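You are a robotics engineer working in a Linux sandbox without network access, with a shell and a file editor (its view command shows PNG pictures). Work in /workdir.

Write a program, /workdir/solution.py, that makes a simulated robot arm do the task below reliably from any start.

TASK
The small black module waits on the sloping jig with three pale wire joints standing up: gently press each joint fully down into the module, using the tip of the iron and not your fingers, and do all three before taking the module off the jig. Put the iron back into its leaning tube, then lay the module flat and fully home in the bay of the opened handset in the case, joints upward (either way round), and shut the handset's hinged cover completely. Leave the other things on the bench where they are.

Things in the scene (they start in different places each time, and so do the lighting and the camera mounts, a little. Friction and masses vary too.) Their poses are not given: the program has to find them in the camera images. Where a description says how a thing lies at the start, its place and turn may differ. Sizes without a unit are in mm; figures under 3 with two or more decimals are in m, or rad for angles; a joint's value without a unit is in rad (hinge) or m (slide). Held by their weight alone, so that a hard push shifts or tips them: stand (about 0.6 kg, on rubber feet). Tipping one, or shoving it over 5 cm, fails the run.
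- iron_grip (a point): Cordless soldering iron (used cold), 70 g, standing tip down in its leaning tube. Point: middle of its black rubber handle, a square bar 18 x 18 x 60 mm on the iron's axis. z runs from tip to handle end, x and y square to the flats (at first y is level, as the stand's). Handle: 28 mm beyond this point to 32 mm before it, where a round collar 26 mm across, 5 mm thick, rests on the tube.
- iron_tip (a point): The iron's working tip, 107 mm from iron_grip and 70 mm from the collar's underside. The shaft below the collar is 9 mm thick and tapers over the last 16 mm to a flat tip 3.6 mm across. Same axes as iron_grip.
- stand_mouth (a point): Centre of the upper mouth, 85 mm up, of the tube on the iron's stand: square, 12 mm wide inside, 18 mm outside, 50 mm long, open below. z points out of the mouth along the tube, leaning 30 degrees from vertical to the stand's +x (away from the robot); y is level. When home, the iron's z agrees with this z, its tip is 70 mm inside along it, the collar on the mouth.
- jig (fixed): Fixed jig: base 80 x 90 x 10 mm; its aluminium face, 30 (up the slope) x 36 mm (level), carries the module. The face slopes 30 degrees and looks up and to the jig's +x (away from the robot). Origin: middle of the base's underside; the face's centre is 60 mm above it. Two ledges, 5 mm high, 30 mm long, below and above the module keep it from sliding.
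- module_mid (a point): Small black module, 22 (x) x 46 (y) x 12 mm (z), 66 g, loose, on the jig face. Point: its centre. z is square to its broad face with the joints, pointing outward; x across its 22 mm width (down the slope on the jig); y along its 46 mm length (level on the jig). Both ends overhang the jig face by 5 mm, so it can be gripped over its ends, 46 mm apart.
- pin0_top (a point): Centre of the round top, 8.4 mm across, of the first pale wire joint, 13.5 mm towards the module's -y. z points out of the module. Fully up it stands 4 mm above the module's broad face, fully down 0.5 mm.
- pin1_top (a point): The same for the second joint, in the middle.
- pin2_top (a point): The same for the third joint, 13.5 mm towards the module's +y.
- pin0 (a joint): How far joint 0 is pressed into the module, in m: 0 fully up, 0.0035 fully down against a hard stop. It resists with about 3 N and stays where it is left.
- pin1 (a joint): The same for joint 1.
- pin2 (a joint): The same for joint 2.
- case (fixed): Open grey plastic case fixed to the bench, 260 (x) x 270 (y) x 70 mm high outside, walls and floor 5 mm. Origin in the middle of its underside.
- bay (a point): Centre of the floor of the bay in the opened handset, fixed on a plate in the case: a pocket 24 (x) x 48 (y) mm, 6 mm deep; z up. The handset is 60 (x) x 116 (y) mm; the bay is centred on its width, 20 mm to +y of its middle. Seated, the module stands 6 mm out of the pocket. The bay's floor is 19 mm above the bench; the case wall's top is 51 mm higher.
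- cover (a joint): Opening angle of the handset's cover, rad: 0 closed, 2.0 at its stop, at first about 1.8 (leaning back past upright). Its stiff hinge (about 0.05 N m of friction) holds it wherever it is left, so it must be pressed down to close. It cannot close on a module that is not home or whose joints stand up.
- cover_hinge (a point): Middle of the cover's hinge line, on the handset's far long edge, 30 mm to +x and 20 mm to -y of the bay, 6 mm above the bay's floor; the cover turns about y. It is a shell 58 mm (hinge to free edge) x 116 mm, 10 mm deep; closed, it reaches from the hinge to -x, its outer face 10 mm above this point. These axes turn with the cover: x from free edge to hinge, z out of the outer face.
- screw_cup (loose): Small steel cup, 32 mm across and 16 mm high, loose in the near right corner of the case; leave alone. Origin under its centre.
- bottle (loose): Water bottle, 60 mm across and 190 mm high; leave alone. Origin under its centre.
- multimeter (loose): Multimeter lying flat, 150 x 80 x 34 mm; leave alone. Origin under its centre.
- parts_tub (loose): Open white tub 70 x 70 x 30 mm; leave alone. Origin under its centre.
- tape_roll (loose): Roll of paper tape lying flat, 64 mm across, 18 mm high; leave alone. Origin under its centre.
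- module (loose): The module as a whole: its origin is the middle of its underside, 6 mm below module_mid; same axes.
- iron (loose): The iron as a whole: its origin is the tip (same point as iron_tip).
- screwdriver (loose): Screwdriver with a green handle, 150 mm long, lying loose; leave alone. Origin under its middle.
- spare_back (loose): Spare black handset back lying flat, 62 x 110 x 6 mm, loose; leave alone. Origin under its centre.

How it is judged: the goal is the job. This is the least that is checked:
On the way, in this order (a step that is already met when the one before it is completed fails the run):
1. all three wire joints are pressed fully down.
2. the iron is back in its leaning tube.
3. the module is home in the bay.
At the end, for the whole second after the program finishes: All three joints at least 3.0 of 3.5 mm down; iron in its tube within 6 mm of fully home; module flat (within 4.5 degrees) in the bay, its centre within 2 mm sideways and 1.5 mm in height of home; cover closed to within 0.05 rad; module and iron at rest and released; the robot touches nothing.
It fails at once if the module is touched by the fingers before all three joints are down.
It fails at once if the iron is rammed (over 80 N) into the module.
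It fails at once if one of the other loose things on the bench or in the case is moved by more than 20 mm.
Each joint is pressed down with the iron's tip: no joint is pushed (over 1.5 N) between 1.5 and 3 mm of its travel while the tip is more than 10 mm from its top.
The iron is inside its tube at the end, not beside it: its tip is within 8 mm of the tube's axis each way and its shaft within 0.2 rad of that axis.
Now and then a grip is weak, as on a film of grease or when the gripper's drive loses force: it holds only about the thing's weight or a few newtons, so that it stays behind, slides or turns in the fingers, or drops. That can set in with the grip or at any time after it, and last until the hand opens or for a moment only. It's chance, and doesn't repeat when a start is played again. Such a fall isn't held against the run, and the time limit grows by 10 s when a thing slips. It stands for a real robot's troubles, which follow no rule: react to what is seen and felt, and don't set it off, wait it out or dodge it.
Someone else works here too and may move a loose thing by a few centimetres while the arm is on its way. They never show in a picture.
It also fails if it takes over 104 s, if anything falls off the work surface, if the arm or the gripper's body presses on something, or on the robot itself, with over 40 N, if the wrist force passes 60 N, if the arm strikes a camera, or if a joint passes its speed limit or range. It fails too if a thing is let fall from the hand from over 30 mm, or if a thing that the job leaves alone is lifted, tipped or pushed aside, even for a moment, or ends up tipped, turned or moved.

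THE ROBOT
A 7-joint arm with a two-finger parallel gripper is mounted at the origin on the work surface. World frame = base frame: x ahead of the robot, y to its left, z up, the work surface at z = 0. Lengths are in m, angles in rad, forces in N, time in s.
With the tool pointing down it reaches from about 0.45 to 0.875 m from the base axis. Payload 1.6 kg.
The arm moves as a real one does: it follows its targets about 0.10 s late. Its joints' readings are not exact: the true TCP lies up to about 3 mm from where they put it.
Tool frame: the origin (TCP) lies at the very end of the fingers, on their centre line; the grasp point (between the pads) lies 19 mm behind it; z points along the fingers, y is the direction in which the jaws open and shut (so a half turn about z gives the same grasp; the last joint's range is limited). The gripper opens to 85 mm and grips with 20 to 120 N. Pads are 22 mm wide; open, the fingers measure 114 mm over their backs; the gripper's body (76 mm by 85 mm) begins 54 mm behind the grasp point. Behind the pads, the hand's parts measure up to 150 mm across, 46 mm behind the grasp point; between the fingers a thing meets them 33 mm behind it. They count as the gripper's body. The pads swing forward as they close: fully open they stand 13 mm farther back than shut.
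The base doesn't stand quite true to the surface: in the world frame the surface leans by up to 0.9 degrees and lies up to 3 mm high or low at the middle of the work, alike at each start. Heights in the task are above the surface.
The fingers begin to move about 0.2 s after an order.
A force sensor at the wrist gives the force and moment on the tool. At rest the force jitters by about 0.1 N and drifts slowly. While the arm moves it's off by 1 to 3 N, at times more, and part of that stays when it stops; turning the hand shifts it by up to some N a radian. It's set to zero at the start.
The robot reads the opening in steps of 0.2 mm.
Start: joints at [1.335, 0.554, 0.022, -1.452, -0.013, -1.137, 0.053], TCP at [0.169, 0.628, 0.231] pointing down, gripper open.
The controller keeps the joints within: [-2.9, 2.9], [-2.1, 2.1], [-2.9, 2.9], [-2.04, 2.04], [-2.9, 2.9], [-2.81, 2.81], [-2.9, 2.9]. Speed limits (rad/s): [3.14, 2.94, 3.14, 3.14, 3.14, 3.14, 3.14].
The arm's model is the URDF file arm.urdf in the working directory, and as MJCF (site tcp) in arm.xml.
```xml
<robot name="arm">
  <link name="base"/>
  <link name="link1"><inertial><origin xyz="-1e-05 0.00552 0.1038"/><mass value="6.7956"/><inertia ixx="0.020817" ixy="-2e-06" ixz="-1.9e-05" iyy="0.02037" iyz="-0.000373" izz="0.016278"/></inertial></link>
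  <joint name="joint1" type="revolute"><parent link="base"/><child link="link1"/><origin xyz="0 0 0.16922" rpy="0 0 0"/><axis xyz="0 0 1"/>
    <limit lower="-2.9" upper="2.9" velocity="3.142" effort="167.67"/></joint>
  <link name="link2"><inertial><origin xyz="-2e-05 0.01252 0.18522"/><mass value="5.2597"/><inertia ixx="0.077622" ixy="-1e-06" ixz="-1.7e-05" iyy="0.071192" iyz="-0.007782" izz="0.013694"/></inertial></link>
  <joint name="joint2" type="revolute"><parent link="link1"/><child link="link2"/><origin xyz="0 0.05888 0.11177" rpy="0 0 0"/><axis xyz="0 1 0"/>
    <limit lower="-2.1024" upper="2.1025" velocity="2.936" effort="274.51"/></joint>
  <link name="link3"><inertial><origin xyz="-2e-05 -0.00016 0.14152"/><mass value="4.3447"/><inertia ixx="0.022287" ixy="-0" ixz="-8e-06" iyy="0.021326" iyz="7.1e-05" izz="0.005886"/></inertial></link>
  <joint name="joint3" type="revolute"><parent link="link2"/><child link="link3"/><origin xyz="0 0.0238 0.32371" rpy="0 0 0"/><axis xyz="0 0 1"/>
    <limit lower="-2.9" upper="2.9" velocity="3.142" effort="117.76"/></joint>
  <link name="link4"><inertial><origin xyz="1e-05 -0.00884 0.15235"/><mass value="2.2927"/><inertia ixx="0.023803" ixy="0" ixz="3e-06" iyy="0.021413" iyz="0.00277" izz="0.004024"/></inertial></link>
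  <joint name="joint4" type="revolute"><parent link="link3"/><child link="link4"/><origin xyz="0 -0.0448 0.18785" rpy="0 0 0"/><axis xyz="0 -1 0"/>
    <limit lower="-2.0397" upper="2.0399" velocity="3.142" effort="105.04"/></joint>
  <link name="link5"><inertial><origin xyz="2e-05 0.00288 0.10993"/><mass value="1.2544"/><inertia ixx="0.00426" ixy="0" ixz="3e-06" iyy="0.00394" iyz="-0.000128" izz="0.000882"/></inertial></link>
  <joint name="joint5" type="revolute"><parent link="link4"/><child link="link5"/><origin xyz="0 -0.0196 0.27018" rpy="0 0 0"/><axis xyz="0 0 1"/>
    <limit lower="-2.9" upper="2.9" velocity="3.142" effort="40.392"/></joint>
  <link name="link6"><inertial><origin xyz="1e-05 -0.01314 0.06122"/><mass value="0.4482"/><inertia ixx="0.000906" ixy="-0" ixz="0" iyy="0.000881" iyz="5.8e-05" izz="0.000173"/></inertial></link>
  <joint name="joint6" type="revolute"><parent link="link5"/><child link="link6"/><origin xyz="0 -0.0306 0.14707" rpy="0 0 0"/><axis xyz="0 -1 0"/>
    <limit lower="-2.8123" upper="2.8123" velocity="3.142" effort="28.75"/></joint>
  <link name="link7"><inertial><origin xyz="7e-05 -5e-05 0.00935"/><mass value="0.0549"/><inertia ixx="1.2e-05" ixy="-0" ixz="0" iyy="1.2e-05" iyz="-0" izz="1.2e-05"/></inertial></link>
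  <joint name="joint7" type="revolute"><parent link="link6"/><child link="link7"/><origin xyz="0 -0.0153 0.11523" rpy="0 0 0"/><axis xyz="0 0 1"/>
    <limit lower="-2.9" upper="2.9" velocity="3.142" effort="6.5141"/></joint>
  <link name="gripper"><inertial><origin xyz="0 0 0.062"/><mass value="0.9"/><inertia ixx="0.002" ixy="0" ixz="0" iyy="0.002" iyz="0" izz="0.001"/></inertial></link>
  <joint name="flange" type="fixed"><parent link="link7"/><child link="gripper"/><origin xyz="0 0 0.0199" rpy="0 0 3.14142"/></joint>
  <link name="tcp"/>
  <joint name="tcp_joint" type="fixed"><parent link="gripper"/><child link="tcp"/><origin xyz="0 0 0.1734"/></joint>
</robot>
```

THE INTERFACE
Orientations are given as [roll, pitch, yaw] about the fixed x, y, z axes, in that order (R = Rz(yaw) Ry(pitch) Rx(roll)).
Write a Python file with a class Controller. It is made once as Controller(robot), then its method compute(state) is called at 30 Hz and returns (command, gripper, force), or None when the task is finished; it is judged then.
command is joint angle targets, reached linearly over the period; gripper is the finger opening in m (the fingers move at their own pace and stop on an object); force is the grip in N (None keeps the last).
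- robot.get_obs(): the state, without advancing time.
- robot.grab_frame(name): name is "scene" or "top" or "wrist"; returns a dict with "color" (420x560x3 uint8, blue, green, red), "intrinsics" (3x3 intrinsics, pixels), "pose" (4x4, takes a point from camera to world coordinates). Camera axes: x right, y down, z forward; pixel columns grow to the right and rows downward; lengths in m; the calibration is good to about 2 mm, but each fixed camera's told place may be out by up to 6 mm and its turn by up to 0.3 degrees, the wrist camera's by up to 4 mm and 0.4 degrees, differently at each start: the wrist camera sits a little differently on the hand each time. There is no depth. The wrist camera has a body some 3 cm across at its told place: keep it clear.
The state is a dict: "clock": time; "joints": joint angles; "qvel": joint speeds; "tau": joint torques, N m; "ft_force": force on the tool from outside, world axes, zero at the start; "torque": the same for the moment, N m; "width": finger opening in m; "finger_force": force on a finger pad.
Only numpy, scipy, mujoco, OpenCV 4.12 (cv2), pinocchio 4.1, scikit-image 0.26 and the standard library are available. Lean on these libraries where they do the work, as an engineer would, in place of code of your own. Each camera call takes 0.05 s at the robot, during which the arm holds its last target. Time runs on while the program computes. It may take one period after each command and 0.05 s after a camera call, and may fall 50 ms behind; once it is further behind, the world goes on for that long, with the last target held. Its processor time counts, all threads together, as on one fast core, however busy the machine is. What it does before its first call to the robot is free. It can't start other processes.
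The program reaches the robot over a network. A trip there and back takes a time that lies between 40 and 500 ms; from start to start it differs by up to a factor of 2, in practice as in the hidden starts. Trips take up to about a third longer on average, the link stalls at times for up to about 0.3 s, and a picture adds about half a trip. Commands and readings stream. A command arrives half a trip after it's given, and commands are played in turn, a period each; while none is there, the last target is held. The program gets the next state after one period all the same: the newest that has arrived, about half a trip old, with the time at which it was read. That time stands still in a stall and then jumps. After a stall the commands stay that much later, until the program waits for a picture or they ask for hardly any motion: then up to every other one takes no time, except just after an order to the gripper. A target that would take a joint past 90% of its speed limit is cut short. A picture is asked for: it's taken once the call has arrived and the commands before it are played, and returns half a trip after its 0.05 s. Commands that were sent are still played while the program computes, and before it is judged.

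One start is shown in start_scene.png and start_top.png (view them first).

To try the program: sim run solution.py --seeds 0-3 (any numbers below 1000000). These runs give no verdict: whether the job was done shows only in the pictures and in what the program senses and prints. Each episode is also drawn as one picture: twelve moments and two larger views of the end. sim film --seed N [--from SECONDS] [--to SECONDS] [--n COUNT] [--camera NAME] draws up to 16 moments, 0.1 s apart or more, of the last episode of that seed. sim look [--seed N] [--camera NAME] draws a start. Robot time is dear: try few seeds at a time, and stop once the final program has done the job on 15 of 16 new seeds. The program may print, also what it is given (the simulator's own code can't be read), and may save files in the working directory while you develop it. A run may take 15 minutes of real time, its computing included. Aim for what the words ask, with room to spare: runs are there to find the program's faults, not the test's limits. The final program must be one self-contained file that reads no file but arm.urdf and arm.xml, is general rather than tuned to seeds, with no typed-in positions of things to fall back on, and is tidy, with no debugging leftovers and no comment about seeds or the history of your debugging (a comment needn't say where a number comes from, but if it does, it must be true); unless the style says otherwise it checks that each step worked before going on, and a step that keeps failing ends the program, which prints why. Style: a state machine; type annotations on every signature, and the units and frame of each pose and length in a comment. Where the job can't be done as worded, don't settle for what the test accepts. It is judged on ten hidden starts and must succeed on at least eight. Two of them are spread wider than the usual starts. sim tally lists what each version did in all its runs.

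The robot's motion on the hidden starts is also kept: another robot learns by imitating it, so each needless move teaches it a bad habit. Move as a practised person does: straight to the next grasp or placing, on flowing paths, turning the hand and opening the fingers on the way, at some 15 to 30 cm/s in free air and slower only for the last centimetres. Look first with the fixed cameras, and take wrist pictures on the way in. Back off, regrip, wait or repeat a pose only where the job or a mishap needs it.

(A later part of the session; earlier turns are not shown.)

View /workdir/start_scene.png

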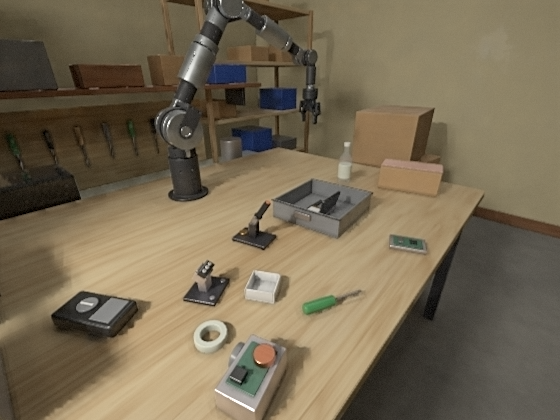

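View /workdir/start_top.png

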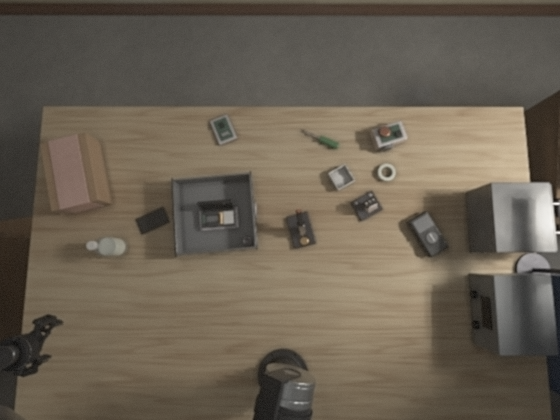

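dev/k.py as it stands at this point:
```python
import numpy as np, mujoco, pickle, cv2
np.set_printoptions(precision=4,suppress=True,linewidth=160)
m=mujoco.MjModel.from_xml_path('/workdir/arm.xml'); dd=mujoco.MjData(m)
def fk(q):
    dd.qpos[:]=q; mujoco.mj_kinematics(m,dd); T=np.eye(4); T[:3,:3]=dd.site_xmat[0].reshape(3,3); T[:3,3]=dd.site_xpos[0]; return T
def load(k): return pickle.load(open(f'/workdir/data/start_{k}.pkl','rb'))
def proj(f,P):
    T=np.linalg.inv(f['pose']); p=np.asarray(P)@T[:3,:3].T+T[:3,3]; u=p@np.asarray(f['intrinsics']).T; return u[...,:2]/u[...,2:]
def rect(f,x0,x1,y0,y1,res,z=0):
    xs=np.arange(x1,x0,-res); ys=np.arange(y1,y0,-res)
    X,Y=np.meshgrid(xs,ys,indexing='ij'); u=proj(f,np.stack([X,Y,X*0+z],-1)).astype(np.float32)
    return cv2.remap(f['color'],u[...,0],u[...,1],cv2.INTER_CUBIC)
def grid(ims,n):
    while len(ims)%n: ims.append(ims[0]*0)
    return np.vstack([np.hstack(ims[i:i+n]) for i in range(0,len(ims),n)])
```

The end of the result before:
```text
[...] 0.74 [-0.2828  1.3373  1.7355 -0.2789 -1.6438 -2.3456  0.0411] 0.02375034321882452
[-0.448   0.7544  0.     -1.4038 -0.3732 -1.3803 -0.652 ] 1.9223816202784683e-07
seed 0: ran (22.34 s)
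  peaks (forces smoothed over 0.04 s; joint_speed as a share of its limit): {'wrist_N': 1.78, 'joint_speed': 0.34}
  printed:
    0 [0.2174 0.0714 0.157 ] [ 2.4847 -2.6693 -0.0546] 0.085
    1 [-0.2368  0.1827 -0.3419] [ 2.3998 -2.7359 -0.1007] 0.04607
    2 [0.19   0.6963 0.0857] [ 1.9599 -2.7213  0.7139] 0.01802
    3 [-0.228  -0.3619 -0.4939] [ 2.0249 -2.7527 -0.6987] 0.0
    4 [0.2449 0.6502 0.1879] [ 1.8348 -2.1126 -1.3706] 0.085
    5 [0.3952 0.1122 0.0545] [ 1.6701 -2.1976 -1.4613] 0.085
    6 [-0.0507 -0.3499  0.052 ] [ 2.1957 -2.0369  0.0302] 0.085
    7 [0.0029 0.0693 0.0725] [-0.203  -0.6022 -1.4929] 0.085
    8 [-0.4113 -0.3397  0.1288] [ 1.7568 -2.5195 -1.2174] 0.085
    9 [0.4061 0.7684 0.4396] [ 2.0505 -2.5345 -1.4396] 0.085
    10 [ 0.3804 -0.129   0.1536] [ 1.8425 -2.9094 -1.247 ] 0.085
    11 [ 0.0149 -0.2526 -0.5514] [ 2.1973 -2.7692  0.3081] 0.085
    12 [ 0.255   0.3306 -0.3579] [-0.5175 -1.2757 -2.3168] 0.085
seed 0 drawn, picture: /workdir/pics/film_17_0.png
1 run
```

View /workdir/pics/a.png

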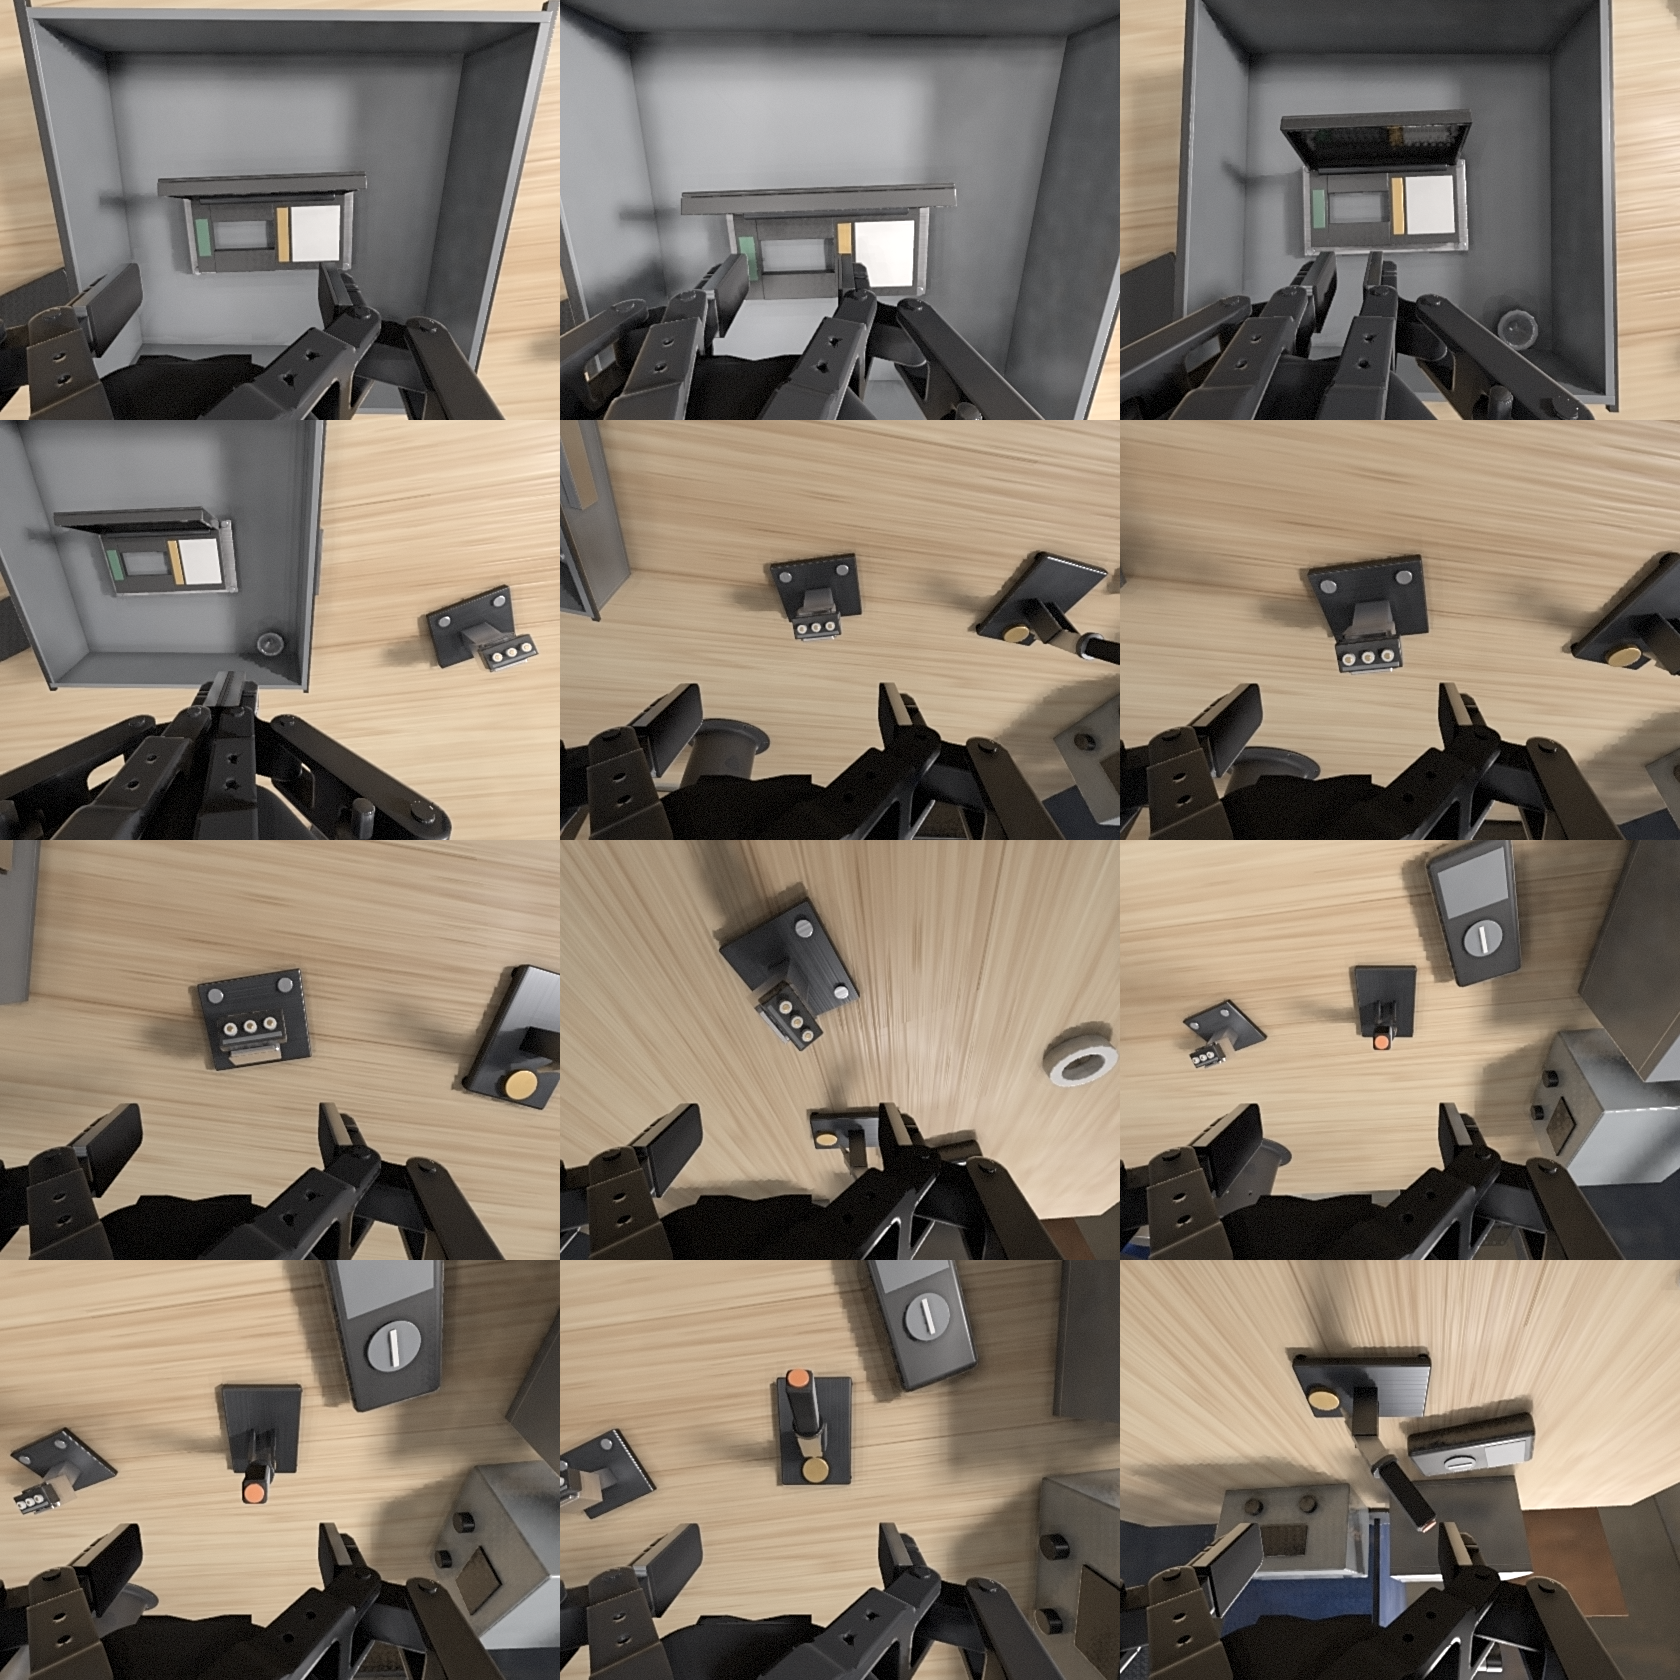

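```bash
cd /workdir/dev; cat >> k.py <<'E'
def crop(im,cx,cy,h=75,s=4):
    p=cv2.copyMakeBorder(im,200,200,200,200,0)
    return cv2.resize(p[200+cy-h:200+cy+h,200+cx-h:200+cx+h],None,fx=s,fy=s,interpolation=cv2.INTER_CUBIC)
def gam(im,g=.6): return (255*(im/255.)**g).astype(np.uint8)
E
python -c "
from k import *
o=pickle.load(open('../data/p1.pkl','rb'))
L=[(0,255,225),(2,255,195),(1,230,270),(5,250,195),(6,250,180),(7,230,135),(11,250,165),(12,245,170),(10,255,185)]
cv2.imwrite('../pics/a.png',gam(grid([crop(o[i]['color'],x,y) for i,x,y in L],3),.75))"
```

View /workdir/pics/a.png

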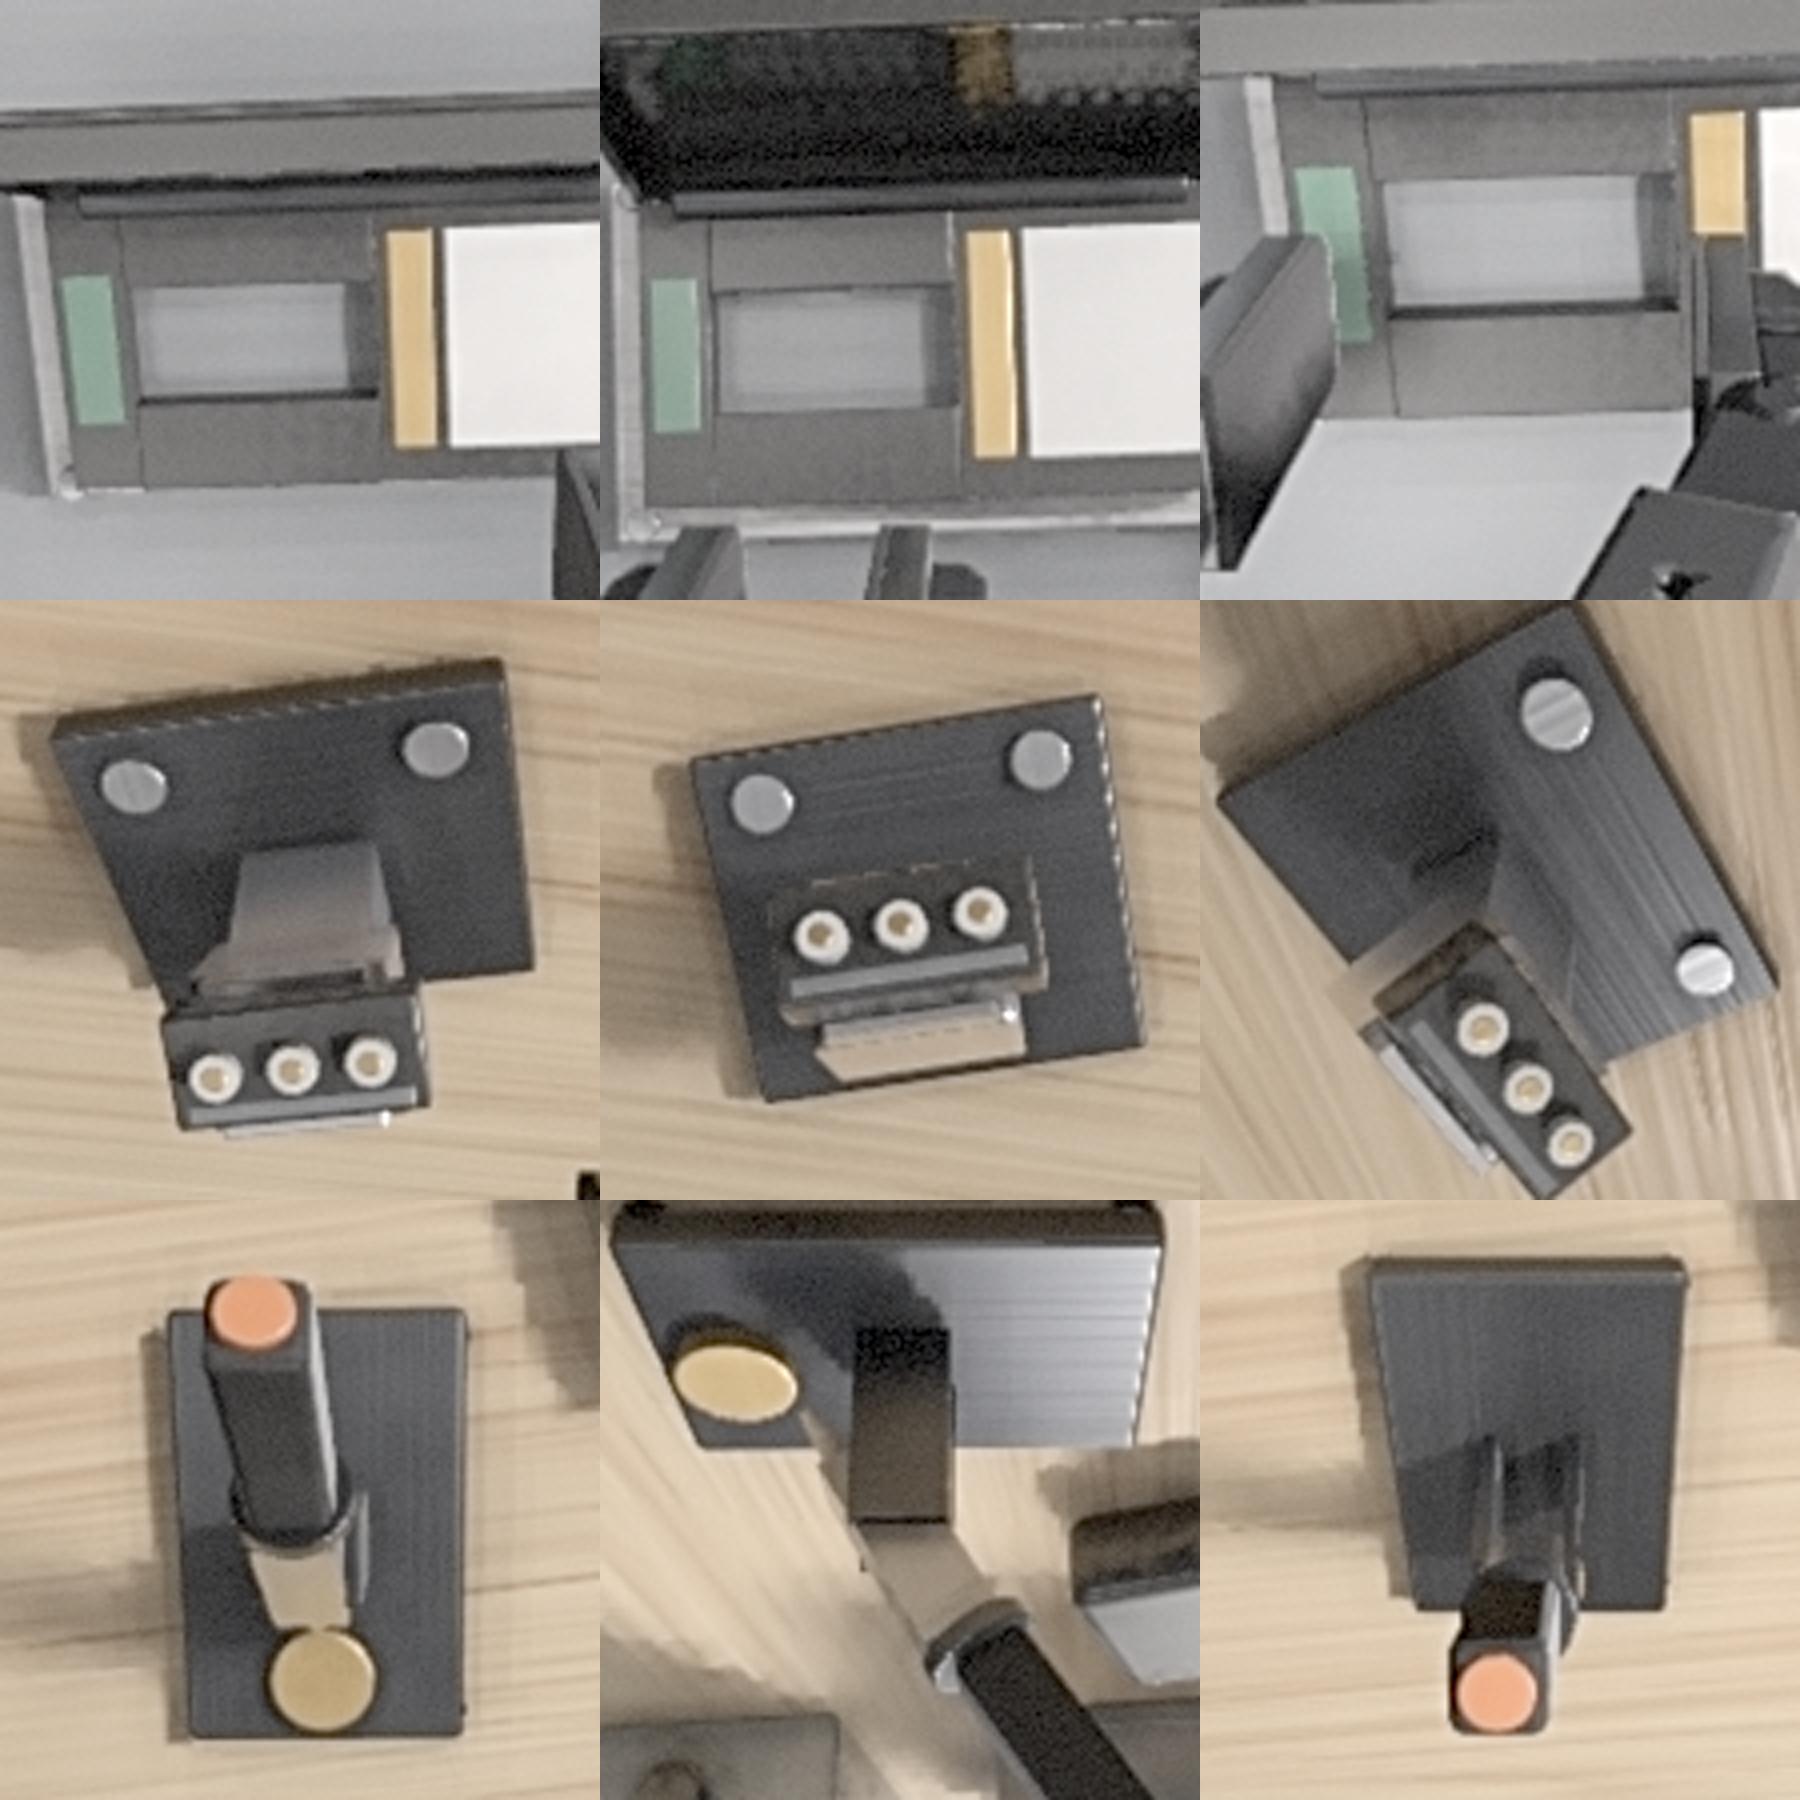

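```bash
cd /workdir/dev; cat > ba0.py <<'E'
from k import *
from scipy.optimize import least_squares
from scipy.spatial.transform import Rotation as Ro
o=pickle.load(open('../data/p1.pkl','rb'))
C={0:(255,225),2:(255,195),1:(230,270),5:(250,195),6:(250,180),7:(230,135),11:(250,165),12:(245,170),10:(255,185)}
O={5:dict(b0=(133,185),b1=(435,148),p2=(215,478),p1=(292,469),p0=(370,461),j0=(52,140),j1=(503,85),j2=(533,368)),
6:dict(b0=(162,204),b1=(440,159),p2=(222,337),p1=(301,324),p0=(381,312),j0=(92,160),j1=(500,95),j2=(543,440),j3=(163,497)),
7:dict(b0=(357,113),b1=(505,368),p2=(283,428),p1=(328,487),p0=(370,542),j3=(18,198),j1=(575,388)),
11:dict(cap=(253,109),disc=(323,481),s0=(167,110),s1=(466,110),s2=(462,535),s3=(191,535)),
12:dict(disc=(136,183),s3=(12,43),s0=(564,45),s1=(533,246),s2=(100,247)),
10:dict(cap=(297,492),s0=(170,75),s1=(487,75),s2=(464,410),s3=(218,410)),
0:dict(g0=(63,276),g1=(112,275),g2=(125,423),g3=(80,425),a0=(386,232),a1=(432,230),a2=(437,447),a3=(395,448),w0=(445,227),w3=(450,446),k0=(133,285),k1=(375,280),k2=(378,400),k3=(140,405)),
2:dict(g0=(51,280),g1=(97,279),g2=(101,432),g3=(54,433),a0=(366,232),a1=(411,231),a2=(417,457),a3=(374,458),w0=(421,228),w3=(429,456),k0=(113,288),k1=(352,285),k2=(358,407),k3=(117,412))}
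names=sorted({n for v in O.values() for n in v})
def res(x):
    E=np.eye(4);E[:3,3]=x[:3];E[:3,:3]=Ro.from_rotvec(x[3:6]).as_matrix()
    P=dict(zip(names,x[6:].reshape(-1,3))); r=[x[:3]/.002*.3,x[3:6]/.004*.3]
    for i,v in O.items():
        f=dict(o[i]);f['pose']=f['pose']@E
        for n,u in v.items(): r.append(proj(f,P[n])-(np.array(C[i])-75+(np.array(u)+.5)/4-.5))
    return np.concatenate(r)
x0=np.r_[np.zeros(6),np.concatenate([[.55,.2,0] if n[0] in 'gawk' else [.41,-.14,0] if n[0] in 'bpj' else [.43,-.39,0] for n in names])]
r=least_squares(res,x0); print(r.x[:6],r.fun.std()); P=dict(zip(names,r.x[6:].reshape(-1,3)))
for c,g in (('j','bpj'),('s','scd'),('k','gawk')):
    Q=np.array([P[c+str(i)] for i in range(4)]); ce=Q.mean(0); d=Q[0]+Q[3]-Q[1]-Q[2]; yaw=np.arctan2(d[1],d[0])-np.pi/2; print(c,ce,yaw); ce[2]=0
    for n in names:
        if n[0] in g: print(n,np.round(Ro.from_euler('z',-yaw).apply(P[n]-ce)*1e3,1))
f=o[3]; T=fk(f['st']['joints']); print(np.linalg.inv(T)@f['pose'])
ims=[]
for i in range(6):
    d=load(i); ims+= [crop(d['wrist']['color'],100,305,55,4),crop(d['wrist']['color'],330,305,55,4)]
cv2.imwrite('../pics/a.png',gam(grid(ims,4)))
E
python ba0.py
```

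View /workdir/pics/a.png

```text
[-0.0025  0.0032 -0.0082  0.0067  0.0058  0.0205] 0.5005603070889677
j [ 0.4031 -0.1414  0.0185] 0.2811485511927794
b0 [27.6 30.7 20.7]
b1 [ 27.7 -30.5  20.7]
j0 [38.7 44.6 17.2]
j1 [ 38.4 -45.   17.3]
j2 [-38.4 -45.1  20.1]
j3 [-38.7  45.5  19.5]
p0 [  7.6 -14.8  82.4]
p1 [ 7.7 -1.  82.5]
p2 [ 7.7 12.6 82.8]
s [ 0.4204 -0.3926  0.0201] -0.1398154981202553
cap [ 55.1   2.8 151.9]
disc [-40.8   0.6  27.7]
s0 [59.6 39.8 20.6]
s1 [ 59.9 -39.4  20.1]
s2 [-59.9 -39.8  19.7]
s3 [-59.6  39.5  19.8]
k [0.5318 0.2064 0.0275] -0.13119871759782709
a0 [ 22.7 -26.5  28.2]
a1 [ 22.8 -35.5  27.8]
a2 [-22.4 -35.9  29.8]
a3 [-22.4 -27.4  29.8]
g0 [14.4 37.5 25.9]
g1 [14.4 28.  26. ]
g2 [-16.4  27.1  28.2]
g3 [-16.4  36.3  28.7]
k0 [12.5 24.2 26.8]
k1 [ 12.3 -23.8  26.2]
k2 [-12.3 -24.3  28.7]
k3 [-12.5  23.8  28.4]
w0 [ 23.4 -37.8  27.9]
w3 [-22.2 -38.4  29.9]
[[-0.0015 -0.9623 -0.2721  0.069 ]
 [ 1.     -0.0011 -0.0014  0.0244]
 [ 0.0011 -0.2721  0.9623 -0.1425]
 [ 0.      0.      0.      1.    ]]
```

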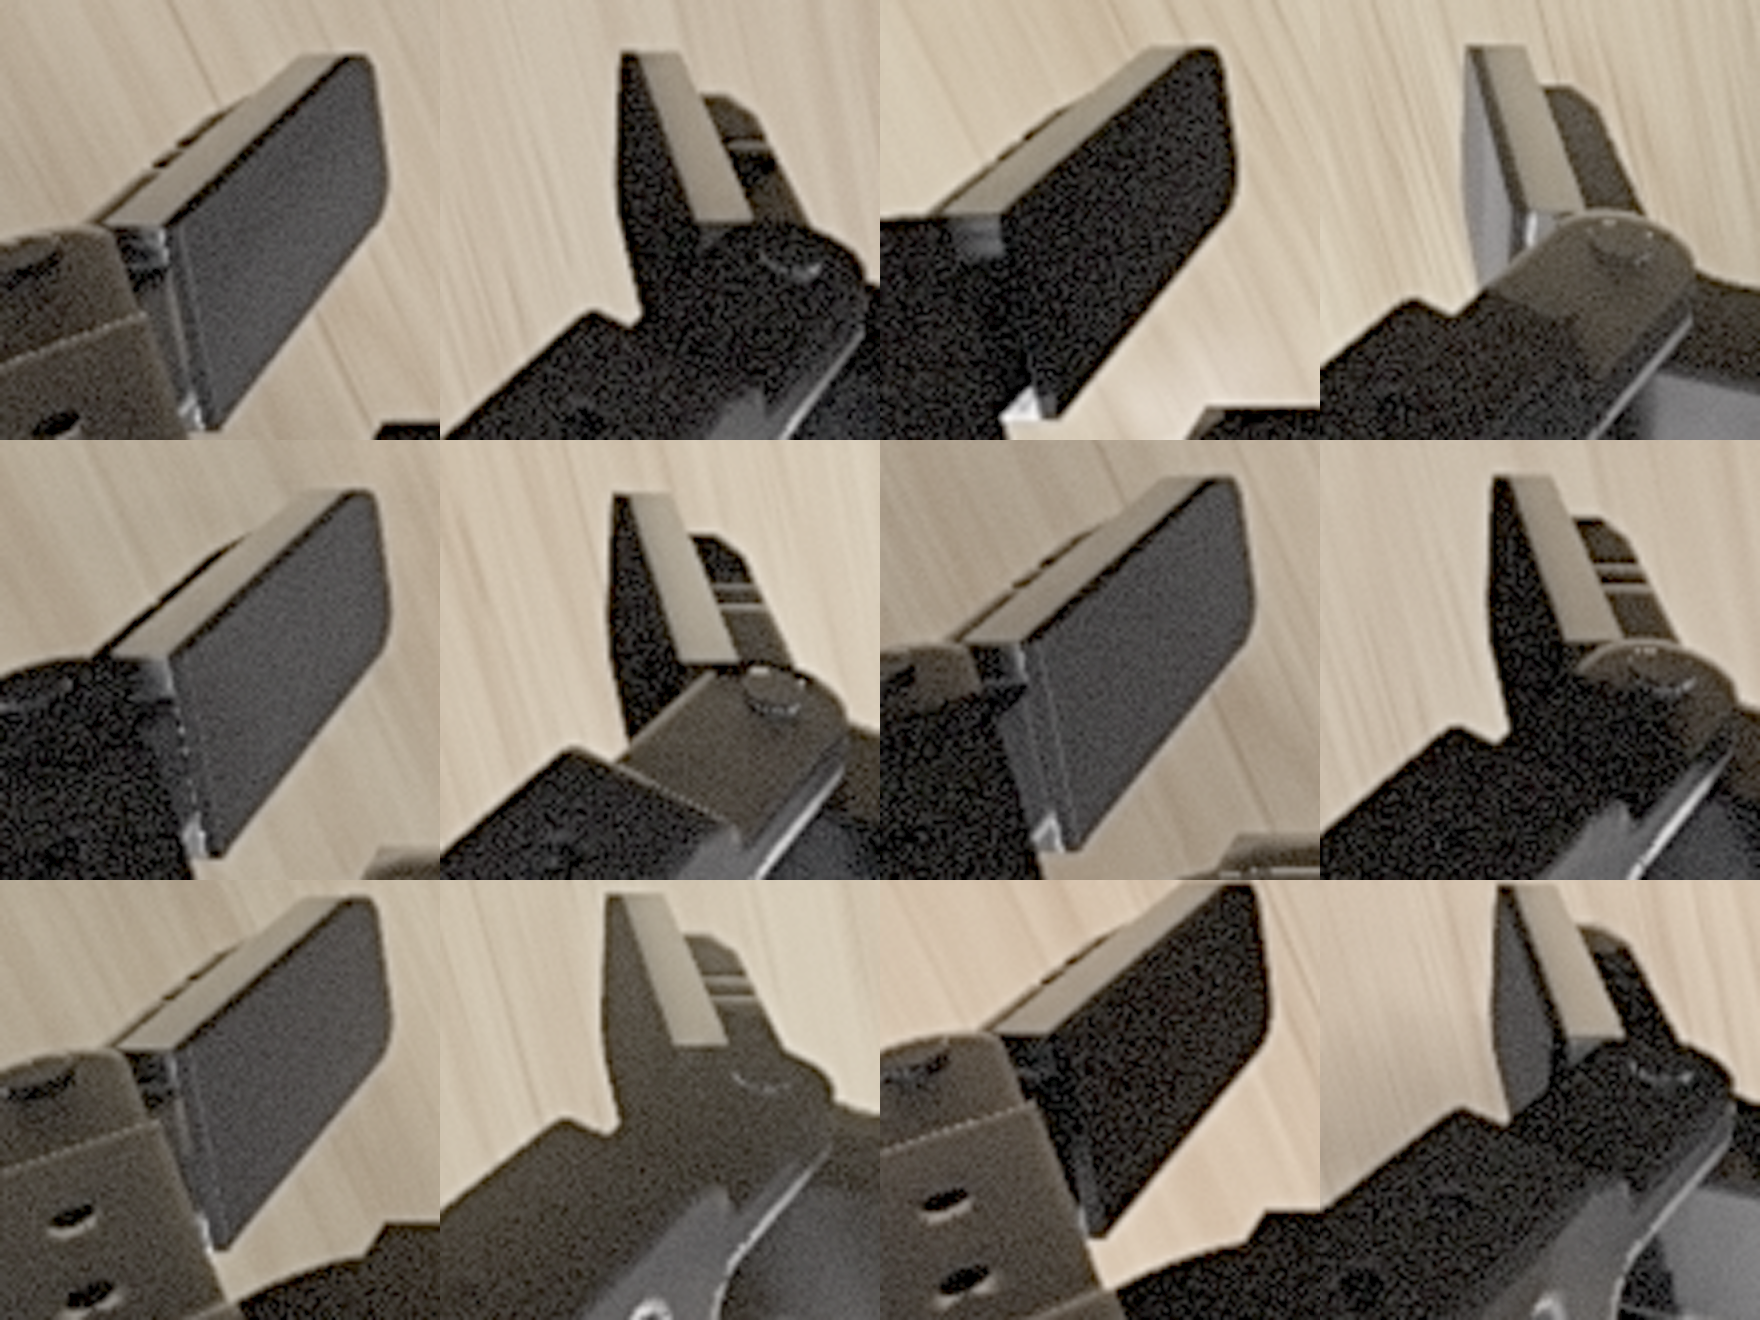

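```bash
cd /workdir/dev; python -c "
from k import *
from scipy.spatial.transform import Rotation as Ro
from scipy.ndimage import map_coordinates as mc
o=pickle.load(open('../data/p1.pkl','rb'))
for f in o:
  E=np.linalg.inv(fk(f['st']['joints']))@f['pose']; E2=np.linalg.inv(fk(f['cmd']))@f['pose']; print(E[:3,3]*1e3,Ro.from_matrix(E[:3,:3]).as_rotvec(),E2[:3,3]*1e3,(f['st']['joints']-f['cmd'])*1e3)
print(f.keys())
def line(im,a,b):
  g=im.astype(float).mean(2); a=np.array(a,float);b=np.array(b,float); t=np.linspace(0,1,200); d=(b-a)/np.linalg.norm(b-a); n=np.array([-d[1],d[0]]); s=np.arange(-5,5,.1)
  P=a+t[:,None,None]*(b-a)+s[None,:,None]*n; v=mc(g,[P[...,1],P[...,0]],order=3); e=s[np.abs(np.gradient(v,axis=1)).argmax(1)]
  print(np.round([np.median(c) for c in (e-np.polyval(np.polyfit(t,e,1),t)).reshape(10,-1)],2))
line(o[2]['color'],(492,5),(496,390)); line(o[2]['color'],(65,5),(63,250)); line(o[0]['color'],(40,9),(530,12));line(o[3]['color'],(327,5),(310,260))
"
```

```text
[  69.2107   24.2211 -142.6422] [-0.2157 -0.217   1.5607] [  69.3609   24.0773 -142.8339] [ 0.2232 -0.0361 -0.1142  0.3977 -0.3765 -0.0879 -0.0272]
[  68.9438   23.6535 -142.3159] [-0.2162 -0.217   1.5599] [  68.7637   23.4263 -141.9487] [ 0.652   0.6047 -0.2356 -0.0141  0.1132  0.0066  0.0281]
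[  68.7808   22.967  -142.9903] [-0.2148 -0.2174  1.5587] [  68.92     22.4278 -143.0051] [-0.8826 -0.4945  1.6407  0.5603 -0.0713 -0.0729  0.1665]
[  69.0012   24.3809 -142.4695] [-0.2154 -0.2174  1.5612] [  69.0251   24.8464 -141.8876] [-0.3554  0.6669 -0.491  -0.5207  0.4192  0.2807  0.0071]
[  69.0555   23.7693 -142.3834] [-0.2155 -0.2173  1.5602] [  69.1789   23.048  -142.772 ] [ 0.513  -0.6245  0.8592 -0.1073  0.1218  0.0835 -0.0241]
[  69.0703   23.4133 -142.7191] [-0.2158 -0.2167  1.5594] [  69.3426   23.2907 -143.0074] [ 0.3748  0.1315  0.0179  0.6931 -0.0285 -0.1076 -0.0704]
[  68.9216   23.6495 -142.7998] [-0.2156 -0.2169  1.5599] [  68.8112   24.0296 -142.8487] [-1.0059 -0.1495  0.2236  0.2    -0.3836 -0.0841  0.0809]
[  69.4248   23.5667 -142.5621] [-0.2157 -0.2171  1.5596] [  69.4715   23.5512 -142.6495] [ 0.5914  0.2915 -0.5719  0.0236  0.4895 -0.0706 -0.027 ]
[  68.8092   23.9079 -142.3829] [-0.2152 -0.2173  1.5602] [  68.3535   24.3294 -142.3009] [-0.5948 -0.4394 -0.3442 -0.4604 -0.0168  0.2144 -0.0273]
[  69.6721   23.3028 -141.8109] [-0.2165 -0.2179  1.5591] [  69.6824   22.329  -142.3931] [ 1.1642 -0.8771  0.2358 -0.4572 -0.044  -0.0101  0.1826]
[  68.9284   23.6099 -142.6522] [-0.2158 -0.2172  1.5597] [  69.0989   23.6716 -143.0301] [-0.0203  0.1899  0.1655  1.0824  0.0439 -0.241  -0.0862]
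[  69.0197   23.7151 -143.6116] [-0.2157 -0.2151  1.56  ] [  69.1867   24.0024 -142.9951] [-0.3443  1.3077  0.2284  0.5023 -0.4362 -0.046   0.1123]
[  69.3012   23.6503 -142.708 ] [-0.2158 -0.2168  1.5594] [  69.7569   23.7898 -142.802 ] [ 0.2354  0.2016  0.6411  0.1799  0.2724 -0.0156 -0.0233]
dict_keys(['color', 'intrinsics', 'pose', 'st', 'cmd'])
[-2.27  1.36  1.51  1.9   2.02 -2.03 -1.71 -1.39 -1.46 -1.03]
[-2.02 -0.89  0.26  1.23  1.97  2.91  3.94  4.86 -2.69 -1.64]
[-0.12  0.25 -0.03 -0.09  0.17 -0.1   0.16  0.05 -0.22  0.09]
[ 0.22  0.44  0.23  0.56  0.81  0.76  1.    0.7  -0.11 -1.02]
```

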